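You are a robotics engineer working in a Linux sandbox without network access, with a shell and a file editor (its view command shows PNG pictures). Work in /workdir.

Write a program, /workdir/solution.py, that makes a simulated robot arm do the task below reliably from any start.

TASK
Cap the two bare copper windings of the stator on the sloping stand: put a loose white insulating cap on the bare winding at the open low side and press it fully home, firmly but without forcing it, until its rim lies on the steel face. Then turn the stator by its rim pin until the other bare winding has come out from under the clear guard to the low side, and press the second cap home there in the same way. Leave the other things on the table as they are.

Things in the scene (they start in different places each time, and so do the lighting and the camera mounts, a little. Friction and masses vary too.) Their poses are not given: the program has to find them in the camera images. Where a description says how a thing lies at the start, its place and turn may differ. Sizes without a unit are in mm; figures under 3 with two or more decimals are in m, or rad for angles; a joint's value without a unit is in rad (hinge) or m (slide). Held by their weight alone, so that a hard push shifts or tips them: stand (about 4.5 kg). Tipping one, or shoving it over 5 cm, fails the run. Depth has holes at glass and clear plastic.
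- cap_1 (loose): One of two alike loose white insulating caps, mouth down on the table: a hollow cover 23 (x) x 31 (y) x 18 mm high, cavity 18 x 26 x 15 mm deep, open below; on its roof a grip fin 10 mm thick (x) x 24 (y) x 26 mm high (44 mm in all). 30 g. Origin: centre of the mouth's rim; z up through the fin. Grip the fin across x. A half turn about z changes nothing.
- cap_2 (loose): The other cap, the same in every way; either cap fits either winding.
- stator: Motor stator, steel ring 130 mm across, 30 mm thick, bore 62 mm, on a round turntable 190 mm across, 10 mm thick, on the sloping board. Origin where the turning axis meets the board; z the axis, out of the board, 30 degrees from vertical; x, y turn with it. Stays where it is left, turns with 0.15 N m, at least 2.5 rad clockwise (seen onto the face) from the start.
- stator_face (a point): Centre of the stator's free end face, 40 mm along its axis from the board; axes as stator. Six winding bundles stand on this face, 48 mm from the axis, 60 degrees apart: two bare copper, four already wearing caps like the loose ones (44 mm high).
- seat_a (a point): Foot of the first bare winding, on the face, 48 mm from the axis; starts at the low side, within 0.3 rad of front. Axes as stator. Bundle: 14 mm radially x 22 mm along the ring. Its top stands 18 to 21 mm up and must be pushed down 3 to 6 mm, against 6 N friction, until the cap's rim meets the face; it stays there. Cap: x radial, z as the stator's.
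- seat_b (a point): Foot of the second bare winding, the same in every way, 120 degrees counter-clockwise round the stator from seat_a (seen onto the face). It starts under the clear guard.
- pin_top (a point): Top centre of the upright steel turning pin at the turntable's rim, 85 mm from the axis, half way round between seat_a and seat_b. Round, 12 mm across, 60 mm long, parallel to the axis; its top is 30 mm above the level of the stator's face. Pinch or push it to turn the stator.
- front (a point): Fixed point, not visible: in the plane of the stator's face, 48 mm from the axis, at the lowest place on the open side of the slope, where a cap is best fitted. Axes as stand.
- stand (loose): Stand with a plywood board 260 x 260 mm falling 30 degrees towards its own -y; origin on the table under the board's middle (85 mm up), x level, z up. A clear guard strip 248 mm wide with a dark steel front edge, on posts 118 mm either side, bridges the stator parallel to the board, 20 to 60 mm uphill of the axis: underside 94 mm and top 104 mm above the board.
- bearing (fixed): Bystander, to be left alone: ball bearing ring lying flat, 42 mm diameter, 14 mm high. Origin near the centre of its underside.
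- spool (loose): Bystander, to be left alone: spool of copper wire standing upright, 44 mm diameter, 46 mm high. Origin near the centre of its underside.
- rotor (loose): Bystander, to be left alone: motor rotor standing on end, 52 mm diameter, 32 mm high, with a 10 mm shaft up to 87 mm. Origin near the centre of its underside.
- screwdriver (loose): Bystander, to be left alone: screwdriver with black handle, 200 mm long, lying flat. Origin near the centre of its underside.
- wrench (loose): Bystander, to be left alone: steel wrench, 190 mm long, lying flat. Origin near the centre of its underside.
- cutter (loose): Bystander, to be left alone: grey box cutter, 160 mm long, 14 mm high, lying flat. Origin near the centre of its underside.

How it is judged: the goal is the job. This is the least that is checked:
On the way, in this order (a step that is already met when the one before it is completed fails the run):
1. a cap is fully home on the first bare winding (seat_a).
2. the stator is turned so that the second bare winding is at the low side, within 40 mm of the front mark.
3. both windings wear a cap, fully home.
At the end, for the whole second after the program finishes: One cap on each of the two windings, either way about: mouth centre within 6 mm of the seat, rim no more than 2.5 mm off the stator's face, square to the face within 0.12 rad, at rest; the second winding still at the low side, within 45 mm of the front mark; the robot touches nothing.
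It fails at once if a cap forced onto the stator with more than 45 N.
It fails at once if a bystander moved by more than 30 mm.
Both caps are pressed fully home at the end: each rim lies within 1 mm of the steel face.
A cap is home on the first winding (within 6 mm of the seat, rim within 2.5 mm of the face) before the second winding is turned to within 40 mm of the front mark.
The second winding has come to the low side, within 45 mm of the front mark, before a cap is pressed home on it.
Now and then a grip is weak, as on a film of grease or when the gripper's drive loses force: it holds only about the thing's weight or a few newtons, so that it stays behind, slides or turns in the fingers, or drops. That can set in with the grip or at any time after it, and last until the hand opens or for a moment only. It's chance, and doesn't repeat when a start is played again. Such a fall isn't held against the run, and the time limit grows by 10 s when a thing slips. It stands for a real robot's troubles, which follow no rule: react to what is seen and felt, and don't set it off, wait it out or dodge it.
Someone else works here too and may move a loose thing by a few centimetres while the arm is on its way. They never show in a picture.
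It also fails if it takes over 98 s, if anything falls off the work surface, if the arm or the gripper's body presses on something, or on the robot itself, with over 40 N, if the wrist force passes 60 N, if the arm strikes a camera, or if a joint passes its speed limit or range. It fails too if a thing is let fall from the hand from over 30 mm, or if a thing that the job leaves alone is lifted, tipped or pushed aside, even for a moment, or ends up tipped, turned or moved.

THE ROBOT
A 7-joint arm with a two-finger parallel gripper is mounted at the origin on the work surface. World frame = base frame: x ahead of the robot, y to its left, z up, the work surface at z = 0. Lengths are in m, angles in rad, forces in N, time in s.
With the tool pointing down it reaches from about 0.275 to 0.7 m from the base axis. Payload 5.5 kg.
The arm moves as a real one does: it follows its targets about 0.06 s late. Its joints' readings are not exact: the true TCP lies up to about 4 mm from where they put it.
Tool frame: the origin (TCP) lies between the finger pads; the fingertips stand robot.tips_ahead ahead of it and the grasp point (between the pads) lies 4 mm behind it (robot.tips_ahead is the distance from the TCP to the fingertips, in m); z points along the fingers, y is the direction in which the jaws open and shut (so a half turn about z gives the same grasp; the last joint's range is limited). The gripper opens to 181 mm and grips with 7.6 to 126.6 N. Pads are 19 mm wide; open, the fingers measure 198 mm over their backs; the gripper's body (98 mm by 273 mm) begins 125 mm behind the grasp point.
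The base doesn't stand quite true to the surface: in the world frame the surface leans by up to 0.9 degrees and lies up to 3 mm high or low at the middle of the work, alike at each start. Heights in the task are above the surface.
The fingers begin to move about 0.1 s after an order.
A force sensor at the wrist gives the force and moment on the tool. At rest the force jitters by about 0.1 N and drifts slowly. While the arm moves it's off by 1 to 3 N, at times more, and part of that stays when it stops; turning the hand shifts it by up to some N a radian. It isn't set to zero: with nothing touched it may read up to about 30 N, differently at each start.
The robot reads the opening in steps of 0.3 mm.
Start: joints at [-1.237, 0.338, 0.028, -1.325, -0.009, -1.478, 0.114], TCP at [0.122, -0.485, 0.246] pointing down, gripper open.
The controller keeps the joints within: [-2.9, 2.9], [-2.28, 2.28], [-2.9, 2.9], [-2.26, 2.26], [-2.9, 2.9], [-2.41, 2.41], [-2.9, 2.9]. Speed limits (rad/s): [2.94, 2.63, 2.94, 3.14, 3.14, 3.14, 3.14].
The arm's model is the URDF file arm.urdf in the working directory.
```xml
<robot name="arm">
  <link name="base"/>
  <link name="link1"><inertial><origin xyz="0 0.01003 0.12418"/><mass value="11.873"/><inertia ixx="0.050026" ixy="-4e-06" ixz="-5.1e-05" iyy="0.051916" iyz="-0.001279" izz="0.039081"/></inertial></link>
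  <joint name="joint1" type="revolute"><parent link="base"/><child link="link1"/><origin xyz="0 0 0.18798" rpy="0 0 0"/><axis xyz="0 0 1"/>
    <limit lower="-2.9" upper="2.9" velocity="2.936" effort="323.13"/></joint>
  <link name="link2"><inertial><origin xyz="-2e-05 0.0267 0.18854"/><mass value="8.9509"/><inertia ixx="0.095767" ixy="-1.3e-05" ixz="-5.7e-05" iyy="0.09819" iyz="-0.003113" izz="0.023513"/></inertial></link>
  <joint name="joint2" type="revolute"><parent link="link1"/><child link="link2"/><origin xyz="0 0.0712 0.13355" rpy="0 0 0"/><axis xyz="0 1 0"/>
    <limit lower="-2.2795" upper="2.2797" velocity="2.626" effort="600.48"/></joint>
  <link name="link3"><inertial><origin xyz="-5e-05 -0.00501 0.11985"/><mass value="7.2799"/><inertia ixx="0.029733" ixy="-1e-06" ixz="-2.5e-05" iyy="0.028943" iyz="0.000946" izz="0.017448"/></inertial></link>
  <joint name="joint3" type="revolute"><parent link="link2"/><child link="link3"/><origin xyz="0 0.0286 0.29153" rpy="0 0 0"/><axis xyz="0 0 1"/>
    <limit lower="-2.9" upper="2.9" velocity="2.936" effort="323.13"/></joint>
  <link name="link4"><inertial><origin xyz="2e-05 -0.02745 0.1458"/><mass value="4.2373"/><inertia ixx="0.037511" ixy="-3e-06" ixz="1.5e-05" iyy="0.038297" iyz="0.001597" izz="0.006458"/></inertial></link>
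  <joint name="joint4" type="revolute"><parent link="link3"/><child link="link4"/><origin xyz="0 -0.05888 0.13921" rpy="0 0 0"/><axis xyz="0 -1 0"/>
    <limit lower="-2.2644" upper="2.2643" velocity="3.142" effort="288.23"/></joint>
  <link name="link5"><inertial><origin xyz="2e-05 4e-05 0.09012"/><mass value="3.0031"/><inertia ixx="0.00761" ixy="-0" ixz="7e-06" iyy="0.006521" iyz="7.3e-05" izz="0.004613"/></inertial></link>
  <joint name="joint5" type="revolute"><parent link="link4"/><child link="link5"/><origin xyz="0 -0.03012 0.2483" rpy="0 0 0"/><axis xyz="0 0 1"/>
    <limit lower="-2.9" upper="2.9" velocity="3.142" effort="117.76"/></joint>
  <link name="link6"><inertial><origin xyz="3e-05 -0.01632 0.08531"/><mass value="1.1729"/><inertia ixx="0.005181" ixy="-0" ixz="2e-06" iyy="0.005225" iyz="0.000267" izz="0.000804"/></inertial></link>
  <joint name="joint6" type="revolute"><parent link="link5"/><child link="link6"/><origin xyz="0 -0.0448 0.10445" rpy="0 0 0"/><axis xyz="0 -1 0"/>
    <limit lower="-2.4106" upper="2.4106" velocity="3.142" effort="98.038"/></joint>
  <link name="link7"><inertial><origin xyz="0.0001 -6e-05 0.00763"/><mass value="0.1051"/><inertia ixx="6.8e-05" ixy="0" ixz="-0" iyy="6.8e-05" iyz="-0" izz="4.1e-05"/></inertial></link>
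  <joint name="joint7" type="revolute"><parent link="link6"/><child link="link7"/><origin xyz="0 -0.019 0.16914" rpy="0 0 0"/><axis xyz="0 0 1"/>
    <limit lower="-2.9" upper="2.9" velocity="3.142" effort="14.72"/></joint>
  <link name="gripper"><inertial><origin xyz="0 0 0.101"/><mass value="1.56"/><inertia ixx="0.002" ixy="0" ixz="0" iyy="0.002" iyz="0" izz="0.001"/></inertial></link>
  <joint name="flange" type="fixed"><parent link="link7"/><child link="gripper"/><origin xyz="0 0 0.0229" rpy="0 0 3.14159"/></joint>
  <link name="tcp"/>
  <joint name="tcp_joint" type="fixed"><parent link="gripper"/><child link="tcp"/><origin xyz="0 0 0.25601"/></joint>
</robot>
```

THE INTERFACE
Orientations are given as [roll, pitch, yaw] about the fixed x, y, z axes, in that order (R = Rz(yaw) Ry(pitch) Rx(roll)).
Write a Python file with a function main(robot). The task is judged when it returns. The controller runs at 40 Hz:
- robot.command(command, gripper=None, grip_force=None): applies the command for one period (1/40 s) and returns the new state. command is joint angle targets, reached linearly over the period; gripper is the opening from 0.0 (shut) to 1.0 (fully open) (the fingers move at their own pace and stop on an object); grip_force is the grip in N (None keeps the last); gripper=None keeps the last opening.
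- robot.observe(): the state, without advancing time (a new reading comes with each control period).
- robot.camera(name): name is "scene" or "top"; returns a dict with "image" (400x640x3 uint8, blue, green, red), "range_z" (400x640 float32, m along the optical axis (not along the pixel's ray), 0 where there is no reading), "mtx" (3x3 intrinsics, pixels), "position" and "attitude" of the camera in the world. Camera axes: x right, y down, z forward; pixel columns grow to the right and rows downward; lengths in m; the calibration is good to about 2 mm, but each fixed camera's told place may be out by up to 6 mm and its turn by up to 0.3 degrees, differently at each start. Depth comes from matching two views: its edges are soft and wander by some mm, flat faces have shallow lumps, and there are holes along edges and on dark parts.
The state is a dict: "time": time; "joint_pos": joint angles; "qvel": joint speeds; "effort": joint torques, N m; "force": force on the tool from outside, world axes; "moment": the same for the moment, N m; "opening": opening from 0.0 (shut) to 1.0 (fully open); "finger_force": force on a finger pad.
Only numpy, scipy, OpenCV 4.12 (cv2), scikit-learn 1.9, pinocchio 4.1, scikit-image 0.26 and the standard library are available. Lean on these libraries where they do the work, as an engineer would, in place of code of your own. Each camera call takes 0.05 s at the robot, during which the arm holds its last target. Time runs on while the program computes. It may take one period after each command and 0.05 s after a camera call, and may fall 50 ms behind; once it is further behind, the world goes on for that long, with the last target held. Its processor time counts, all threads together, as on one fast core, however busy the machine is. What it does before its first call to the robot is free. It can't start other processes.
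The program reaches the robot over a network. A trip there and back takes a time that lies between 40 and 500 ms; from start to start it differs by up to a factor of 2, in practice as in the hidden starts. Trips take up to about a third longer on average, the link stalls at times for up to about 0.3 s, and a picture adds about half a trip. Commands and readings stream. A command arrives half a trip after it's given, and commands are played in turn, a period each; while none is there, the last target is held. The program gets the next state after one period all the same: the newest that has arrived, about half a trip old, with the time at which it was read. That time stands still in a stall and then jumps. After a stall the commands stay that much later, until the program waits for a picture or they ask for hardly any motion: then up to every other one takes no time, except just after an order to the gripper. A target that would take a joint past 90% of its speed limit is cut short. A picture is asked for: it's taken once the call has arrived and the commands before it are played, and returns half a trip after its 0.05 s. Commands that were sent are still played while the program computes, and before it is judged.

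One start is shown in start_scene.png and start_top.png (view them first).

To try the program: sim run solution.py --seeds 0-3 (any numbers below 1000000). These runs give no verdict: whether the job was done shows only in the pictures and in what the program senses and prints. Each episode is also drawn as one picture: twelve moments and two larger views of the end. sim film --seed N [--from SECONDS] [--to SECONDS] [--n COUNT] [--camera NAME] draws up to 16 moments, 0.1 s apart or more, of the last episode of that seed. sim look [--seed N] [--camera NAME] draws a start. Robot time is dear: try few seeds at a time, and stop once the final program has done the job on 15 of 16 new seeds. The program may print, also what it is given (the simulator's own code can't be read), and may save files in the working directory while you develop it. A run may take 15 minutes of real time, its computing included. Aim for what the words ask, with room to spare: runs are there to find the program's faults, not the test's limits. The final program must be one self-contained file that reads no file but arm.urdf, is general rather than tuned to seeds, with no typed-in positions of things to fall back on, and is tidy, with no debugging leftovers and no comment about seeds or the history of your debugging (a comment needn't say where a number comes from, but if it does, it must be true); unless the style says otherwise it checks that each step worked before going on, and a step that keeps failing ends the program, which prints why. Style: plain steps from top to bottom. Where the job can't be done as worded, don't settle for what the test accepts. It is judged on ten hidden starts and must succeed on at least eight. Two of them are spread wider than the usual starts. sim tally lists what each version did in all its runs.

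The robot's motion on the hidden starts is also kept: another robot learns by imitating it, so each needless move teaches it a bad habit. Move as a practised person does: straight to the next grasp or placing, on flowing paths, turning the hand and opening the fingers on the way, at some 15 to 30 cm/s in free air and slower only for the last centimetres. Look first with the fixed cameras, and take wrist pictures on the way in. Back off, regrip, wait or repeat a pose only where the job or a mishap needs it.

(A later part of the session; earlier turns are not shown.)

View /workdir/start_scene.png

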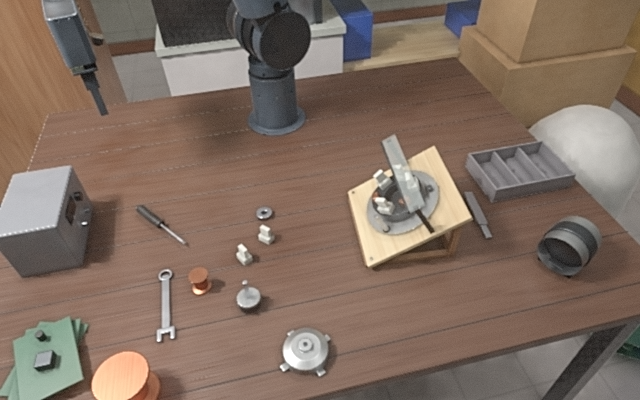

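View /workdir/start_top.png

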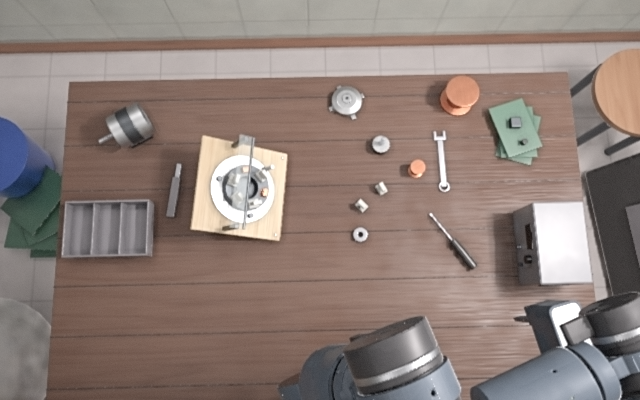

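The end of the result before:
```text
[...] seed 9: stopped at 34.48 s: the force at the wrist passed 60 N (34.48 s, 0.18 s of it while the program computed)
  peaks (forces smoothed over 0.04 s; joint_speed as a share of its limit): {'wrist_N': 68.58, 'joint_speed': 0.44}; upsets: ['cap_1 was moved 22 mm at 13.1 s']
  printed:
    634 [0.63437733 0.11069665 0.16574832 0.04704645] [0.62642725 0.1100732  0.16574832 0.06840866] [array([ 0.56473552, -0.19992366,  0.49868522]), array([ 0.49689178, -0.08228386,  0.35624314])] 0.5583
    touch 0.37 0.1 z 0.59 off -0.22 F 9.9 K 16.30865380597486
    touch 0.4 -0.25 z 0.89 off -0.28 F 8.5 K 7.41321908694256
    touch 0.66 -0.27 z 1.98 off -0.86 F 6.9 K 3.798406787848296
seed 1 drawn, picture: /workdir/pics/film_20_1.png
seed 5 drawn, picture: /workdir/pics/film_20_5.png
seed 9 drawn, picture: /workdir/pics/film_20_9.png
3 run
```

```bash
cd /workdir; cat vis.py arm.py > lib.py; cat > t3.py <<'E'
from lib import *
import pickle
np.set_printoptions(precision=3,suppress=True,linewidth=200)
log,pics,b,e,caps=pickle.load(open('data/e2_634.pkl','rb')) if __import__('os').path.exists('data/e2_634.pkl') else [None]*5
if log:
  for p,s in log[::8]:
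    if 12<s['time']<14: x=forward(s['joint_pos'])[:3,3];print(s['time'],x,[np.linalg.norm(x-np.r_[c[:2],0]).round(3) for c in caps])
rows=[]
for k in (471,569):
    log,pics,b,e,caps=pickle.load(open(f'data/e2_{k}.pkl','rb'))
    row=[]
    for n,sh,pose,st in pics[2:]:
        if n!='scene': continue
        v=View(sh);u,w=v.project(pose[:3]+[0,0,.02]).astype(int)
        row.append(cv2.resize(cv2.getRectSubPix(sh['image'],(80,100),(float(u),float(w))),None,fx=6,fy=6,interpolation=cv2.INTER_CUBIC))
    rows.append(np.hstack([row[i] for i in (1,3,4,5)]))
    rows.append(np.hstack([row[i] for i in (0,2,6,7)]))
cv2.imwrite('a.png',np.vstack(rows[:2]));cv2.imwrite('b.png',np.vstack(rows[2:]))
E
python t3.py
```

View /workdir/a.png

View /workdir/b.png

View /workdir/pics/film_20_1.png

```text
12.0583 [0.371 0.08  0.12 ] [np.float64(0.361), np.float64(0.238)]
12.2583 [0.376 0.026 0.121] [np.float64(0.319), np.float64(0.203)]
12.4583 [ 0.382 -0.03   0.122] [np.float64(0.278), np.float64(0.175)]
12.6583 [ 0.387 -0.086  0.122] [np.float64(0.244), np.float64(0.164)]
12.8583 [ 0.392 -0.142  0.122] [np.float64(0.219), np.float64(0.171)]
13.0583 [ 0.397 -0.198  0.122] [np.float64(0.208), np.float64(0.195)]
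13.25 [ 0.4   -0.241  0.121] [np.float64(0.209), np.float64(0.222)]
13.8833 [ 0.4  -0.25  0.12] [np.float64(0.21), np.float64(0.228)]
```

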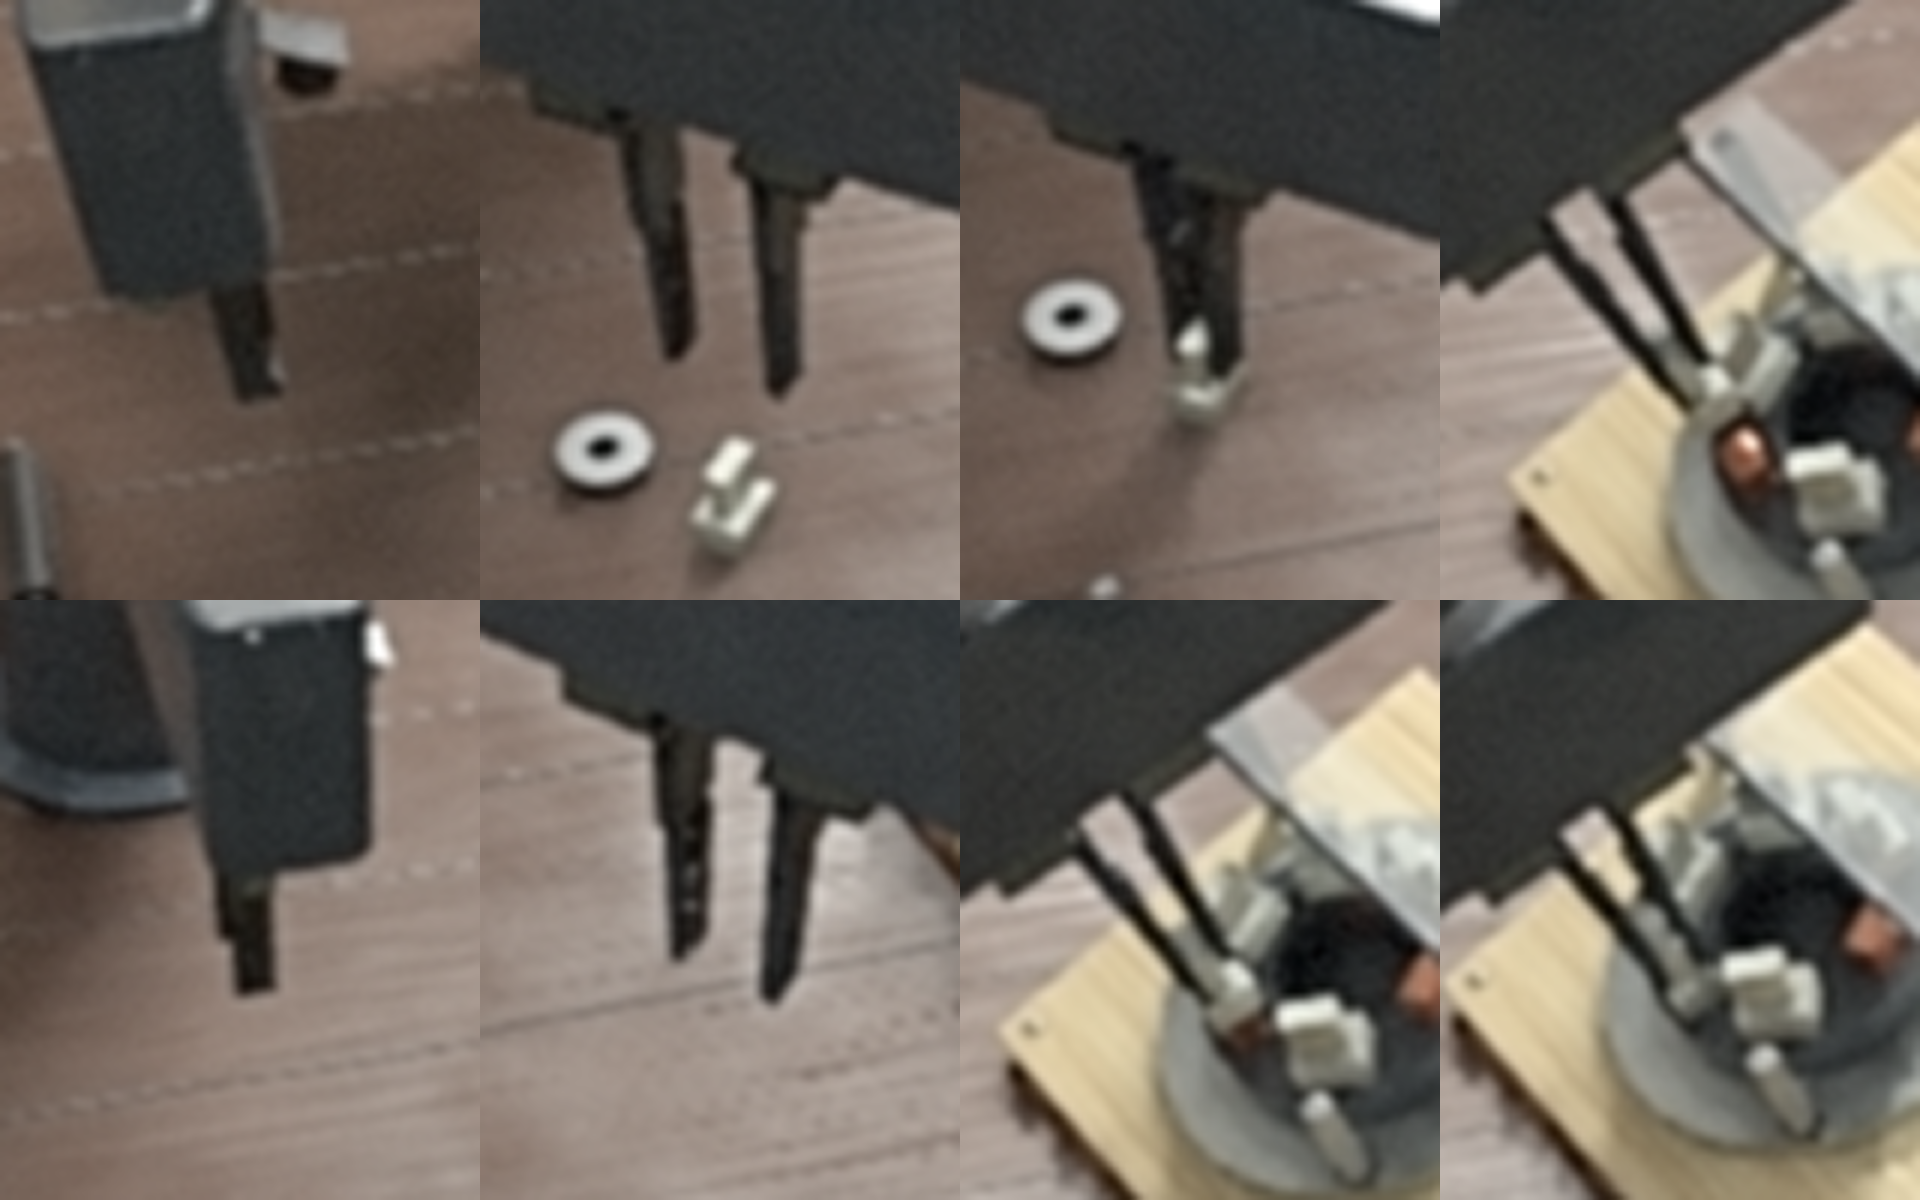

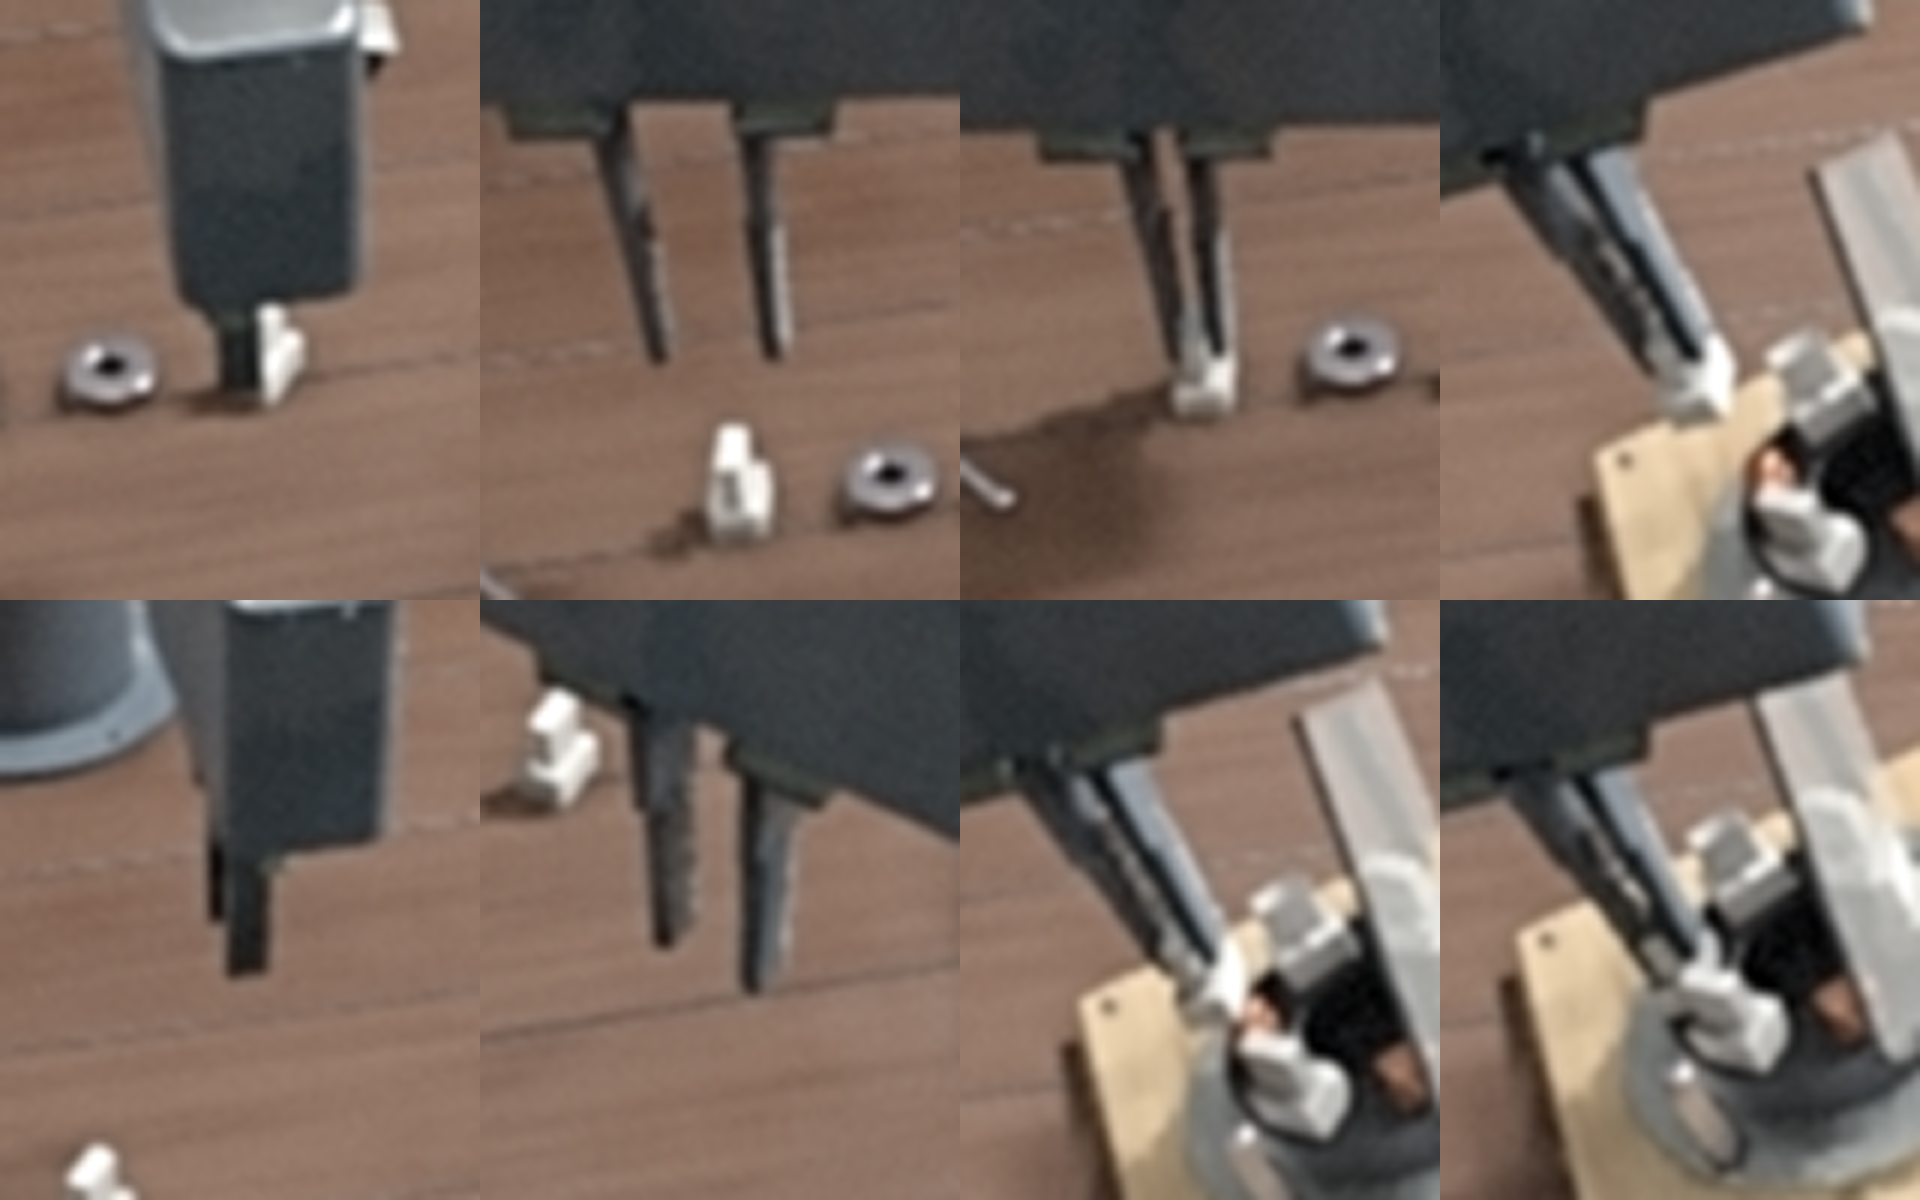

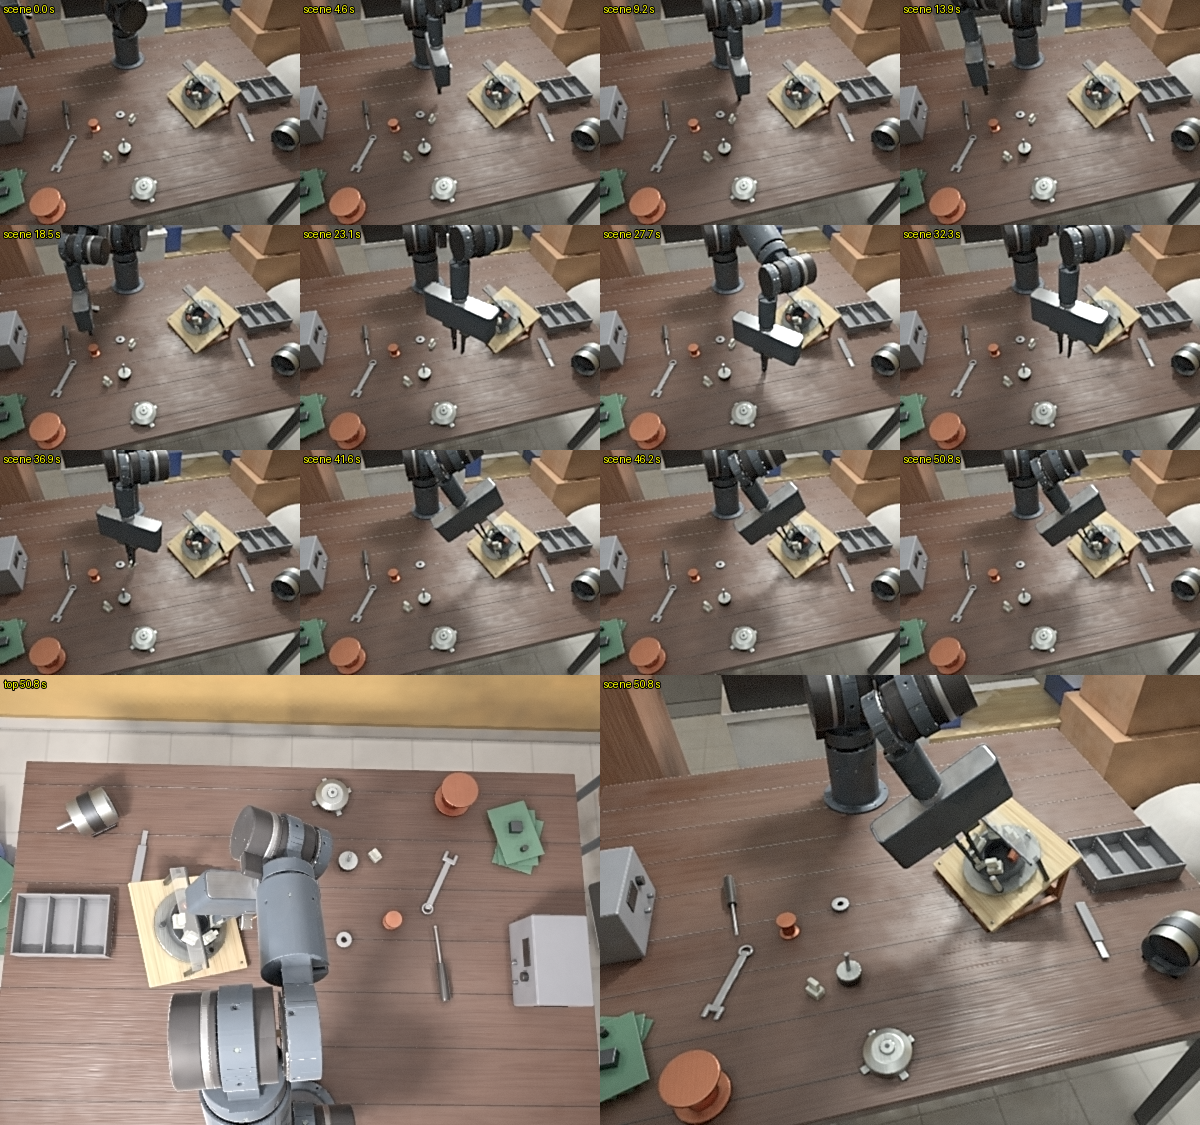

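```bash
cd /workdir; cat > t4.py <<'E'
import os; os.environ['OPENBLAS_NUM_THREADS']='1'
from lib import *
import pickle
np.set_printoptions(precision=1,suppress=True,linewidth=200)
g=dict(w0=9.5,w1=12,t0=7,t1=12,i1=0,i0=0,tip=8,bz=129,bx=49,cz=115,cx=15,cy=40)
def hand(T,width,eye,g):
    def ring(w,a,b,z): return [(-w,a,z),(w,a,z),(w,b,z),(-w,b,z)]
    f=Solid(ring(g['w1'],g['i1'],g['t1'],-g['cz']),ring(g['w0'],g['i0'],g['t0'],g['tip']))
    c=box((-g['cx'],g['cx']),(0,g['cy']),(-g['bz'],-g['cz']))
    F=[T@frame(rotvec=(0,0,a))@frame((0,width/2,0)) for a in (0,np.pi)]
    if (eye-T[:3,3])@T[:3,1]>0: F=F[::-1]
    return [[(F[0],f),(F[1],f),(F[0],c),(F[1],c),(T,box((-g['bx'],g['bx']),(-136,136),(-230,-g['bz'])))]]
S=[]
for k in (471,569,634):
    log,pics,b,e,caps=pickle.load(open(f'data/e2_{k}.pkl','rb'))
    for n,sh,pose,st in [p for p in pics[2:] if p[0]=='scene'][:4]:
        v=View(sh);T=tool_frame(pose)
        roi=window(v,apply(T,box((-12,12),(-32,32),(-120,8)).points),4)
        S.append([k,v,T,st['opening']*.181,roi,np.zeros(2),pose,forward(st['joint_pos'])[:3,3]-pose[:3]])
def refit(dbg=None):
  for s in S:
    k,v,T,w,roi,p,pose,tr=s
    s[5],r=fit(v,lambda p:hand(frame((*p,0))@T,w,v.eye,g),p,[.0012,.0012],roi,fine=6,dbg=dbg)
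    print(k,pose[:3]*1000,round(pose[5],2),s[5]*1000,round(r,3),tr*1000)
def cost(g):
    t=0
    for k,v,T,w,roi,p,_,_ in S:
        x0,y0,ww,h=roi;I=v.image[y0:y0+h,x0:x0+ww].reshape(-1,3)
        C,_=coverage(draw(v,hand(frame((*p,0))@T,w,v.eye,g),roi,8),8)
        r=I-C@np.linalg.solve(C.T@C+.02*np.eye(C.shape[1],dtype='f'),C.T@I); t+=np.log1p((r**2).mean(1)/625).mean()
    return t
refit()
for st in (2,1,.5):
  best=cost(g)
  for k in g:
    if k in('tip',):continue
    for sg in (1,-1):
      while True:
        h=dict(g);h[k]+=sg*st;c=cost(h)
        if c<best-2e-4: best,g=c,h
        else: break
  print(best,g); dbg=[];refit(dbg)
ims=[np.vstack([cv2.resize(cv2.copyMakeBorder(np.clip(x,0,255).astype(np.uint8),0,150,0,150,0)[:60,:55],None,fx=6,fy=6,interpolation=cv2.INTER_CUBIC) for x in (I,Mo)]) for I,Mo,_ in dbg]
cv2.imwrite('a.png',np.vstack([np.hstack(ims[:6]),np.hstack(ims[6:12])]))
E
python t4.py
```

View /workdir/a.png

```text
471 [370.   0. 120.] -1.57 [-8.5  1.5] 0.667 [-0.9  0.   0.4]
471 [ 380. -250.  120.] -1.57 [-0.9 -0.9] 0.319 [-0.2 -0.4  0.4]
471 [680.  50. 120.] -0.79 [-8.7  4.2] 0.603 [0.4 0.9 0.2]
471 [509.9 -58.5 109. ] -0.69 [-0.1  0.4] 0.621 [2.6 1.5 2.7]
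569 [400.  50. 120.] -1.57 [-6.   1.2] 0.635 [-1.1 -0.4  0.4]
569 [550. -50. 120.] -1.57 [-18.2  -5.5] 0.328 [-0.7 -1.  -1. ]
569 [670.   0. 120.] -0.79 [-9.9  1.1] 0.675 [0.1 0.9 0.1]
569 [ 447.3 -163.6  109. ] -0.18 [-15.4  -5.1] 0.536 [2.5 0.1 2.4]
634 [370. 100. 120.] -1.57 [-8.6  1.7] 0.73 [-1.3 -0.6  0.2]
634 [ 400. -250.  120.] -1.57 [-16.7  -0.6] 0.072 [-0.9 -1.   0.3]
634 [ 660. -270.  120.] -0.79 [-1.9 -0.3] 0.303 [-0.2 -1.  -2.6]
634 [ 560.8 -200.2  109. ] -1.07 [-12.4   5.3] 0.375 [3.2 0.9 3.9]
3.4061346 {'w0': 9.5, 'w1': 10, 't0': 9, 't1': 14, 'i1': 4, 'i0': 0, 'tip': 8, 'bz': 139, 'bx': 31, 'cz': 97, 'cx': 15, 'cy': 38}
471 [370.   0. 120.] -1.57 [ 1.9 -0.8] 0.847 [-0.9  0.   0.4]
471 [ 380. -250.  120.] -1.57 [4.1 0.1] 0.64 [-0.2 -0.4  0.4]
471 [680.  50. 120.] -0.79 [-3.6  6.5] 0.861 [0.4 0.9 0.2]
471 [509.9 -58.5 109. ] -0.69 [-0.4  1.3] 0.771 [2.6 1.5 2.7]
569 [400.  50. 120.] -1.57 [-7.  -2.8] 0.948 [-1.1 -0.4  0.4]
569 [550. -50. 120.] -1.57 [-26.1  -4.3] 0.505 [-0.7 -1.  -1. ]
569 [670.   0. 120.] -0.79 [-8.1 -0.6] 0.837 [0.1 0.9 0.1]
569 [ 447.3 -163.6  109. ] -0.18 [-13.4  -4.6] 0.775 [2.5 0.1 2.4]
634 [370. 100. 120.] -1.57 [-9.6  2.3] 0.85 [-1.3 -0.6  0.2]
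634 [ 400. -250.  120.] -1.57 [-9.9  0.2] 0.742 [-0.9 -1.   0.3]
634 [ 660. -270.  120.] -0.79 [-1.4  0.5] 0.364 [-0.2 -1.  -2.6]
634 [ 560.8 -200.2  109. ] -1.07 [-8.4  2.8] 0.468 [3.2 0.9 3.9]
2.77554 {'w0': 8.5, 'w1': 11, 't0': 8, 't1': 15, 'i1': 4, 'i0': 1, 'tip': 8, 'bz': 138, 'bx': 31, 'cz': 100, 'cx': 15, 'cy': 36}
471 [370.   0. 120.] -1.57 [ 3.8 -1. ] 0.842 [-0.9  0.   0.4]
471 [ 380. -250.  120.] -1.57 [ 4.2 -0. ] 0.641 [-0.2 -0.4  0.4]
471 [680.  50. 120.] -0.79 [0.1 5.5] 0.896 [0.4 0.9 0.2]
471 [509.9 -58.5 109. ] -0.69 [-1.3  1.4] 0.788 [2.6 1.5 2.7]
569 [400.  50. 120.] -1.57 [-6.5 -2.9] 0.938 [-1.1 -0.4  0.4]
569 [550. -50. 120.] -1.57 [-27.8  -3.8] 0.526 [-0.7 -1.  -1. ]
569 [670.   0. 120.] -0.79 [-7.7 -1. ] 0.871 [0.1 0.9 0.1]
569 [ 447.3 -163.6  109. ] -0.18 [-14.1  -4.6] 0.785 [2.5 0.1 2.4]
634 [370. 100. 120.] -1.57 [-9.1  2.4] 0.858 [-1.3 -0.6  0.2]
634 [ 400. -250.  120.] -1.57 [-10.3   0.1] 0.739 [-0.9 -1.   0.3]
634 [ 660. -270.  120.] -0.79 [0.1 3.2] 0.372 [-0.2 -1.  -2.6]
634 [ 560.8 -200.2  109. ] -1.07 [-6.7  2.2] 0.472 [3.2 0.9 3.9]
2.688941 {'w0': 8.5, 'w1': 11.5, 't0': 7.5, 't1': 14.5, 'i1': 3.5, 'i0': 1, 'tip': 8, 'bz': 138.5, 'bx': 31, 'cz': 103.0, 'cx': 15.5, 'cy': 36.5}
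471 [370.   0. 120.] -1.57 [ 4.3 -1. ] 0.841 [-0.9  0.   0.4]
471 [ 380. -250.  120.] -1.57 [4.6 0. ] 0.641 [-0.2 -0.4  0.4]
471 [680.  50. 120.] -0.79 [1.  5.3] 0.912 [0.4 0.9 0.2]
471 [509.9 -58.5 109. ] -0.69 [-1.3  1.4] 0.802 [2.6 1.5 2.7]
569 [400.  50. 120.] -1.57 [-6. -3.] 0.936 [-1.1 -0.4  0.4]
569 [550. -50. 120.] -1.57 [-27.8  -3.8] 0.524 [-0.7 -1.  -1. ]
569 [670.   0. 120.] -0.79 [-6.4 -1.1] 0.887 [0.1 0.9 0.1]
569 [ 447.3 -163.6  109. ] -0.18 [-13.3  -4.7] 0.799 [2.5 0.1 2.4]
634 [370. 100. 120.] -1.57 [-8.8  2.5] 0.858 [-1.3 -0.6  0.2]
634 [ 400. -250.  120.] -1.57 [-10.1   0.1] 0.739 [-0.9 -1.   0.3]
634 [ 660. -270.  120.] -0.79 [0.2 3.5] 0.375 [-0.2 -1.  -2.6]
634 [ 560.8 -200.2  109. ] -1.07 [-6.6  1.9] 0.473 [3.2 0.9 3.9]
```

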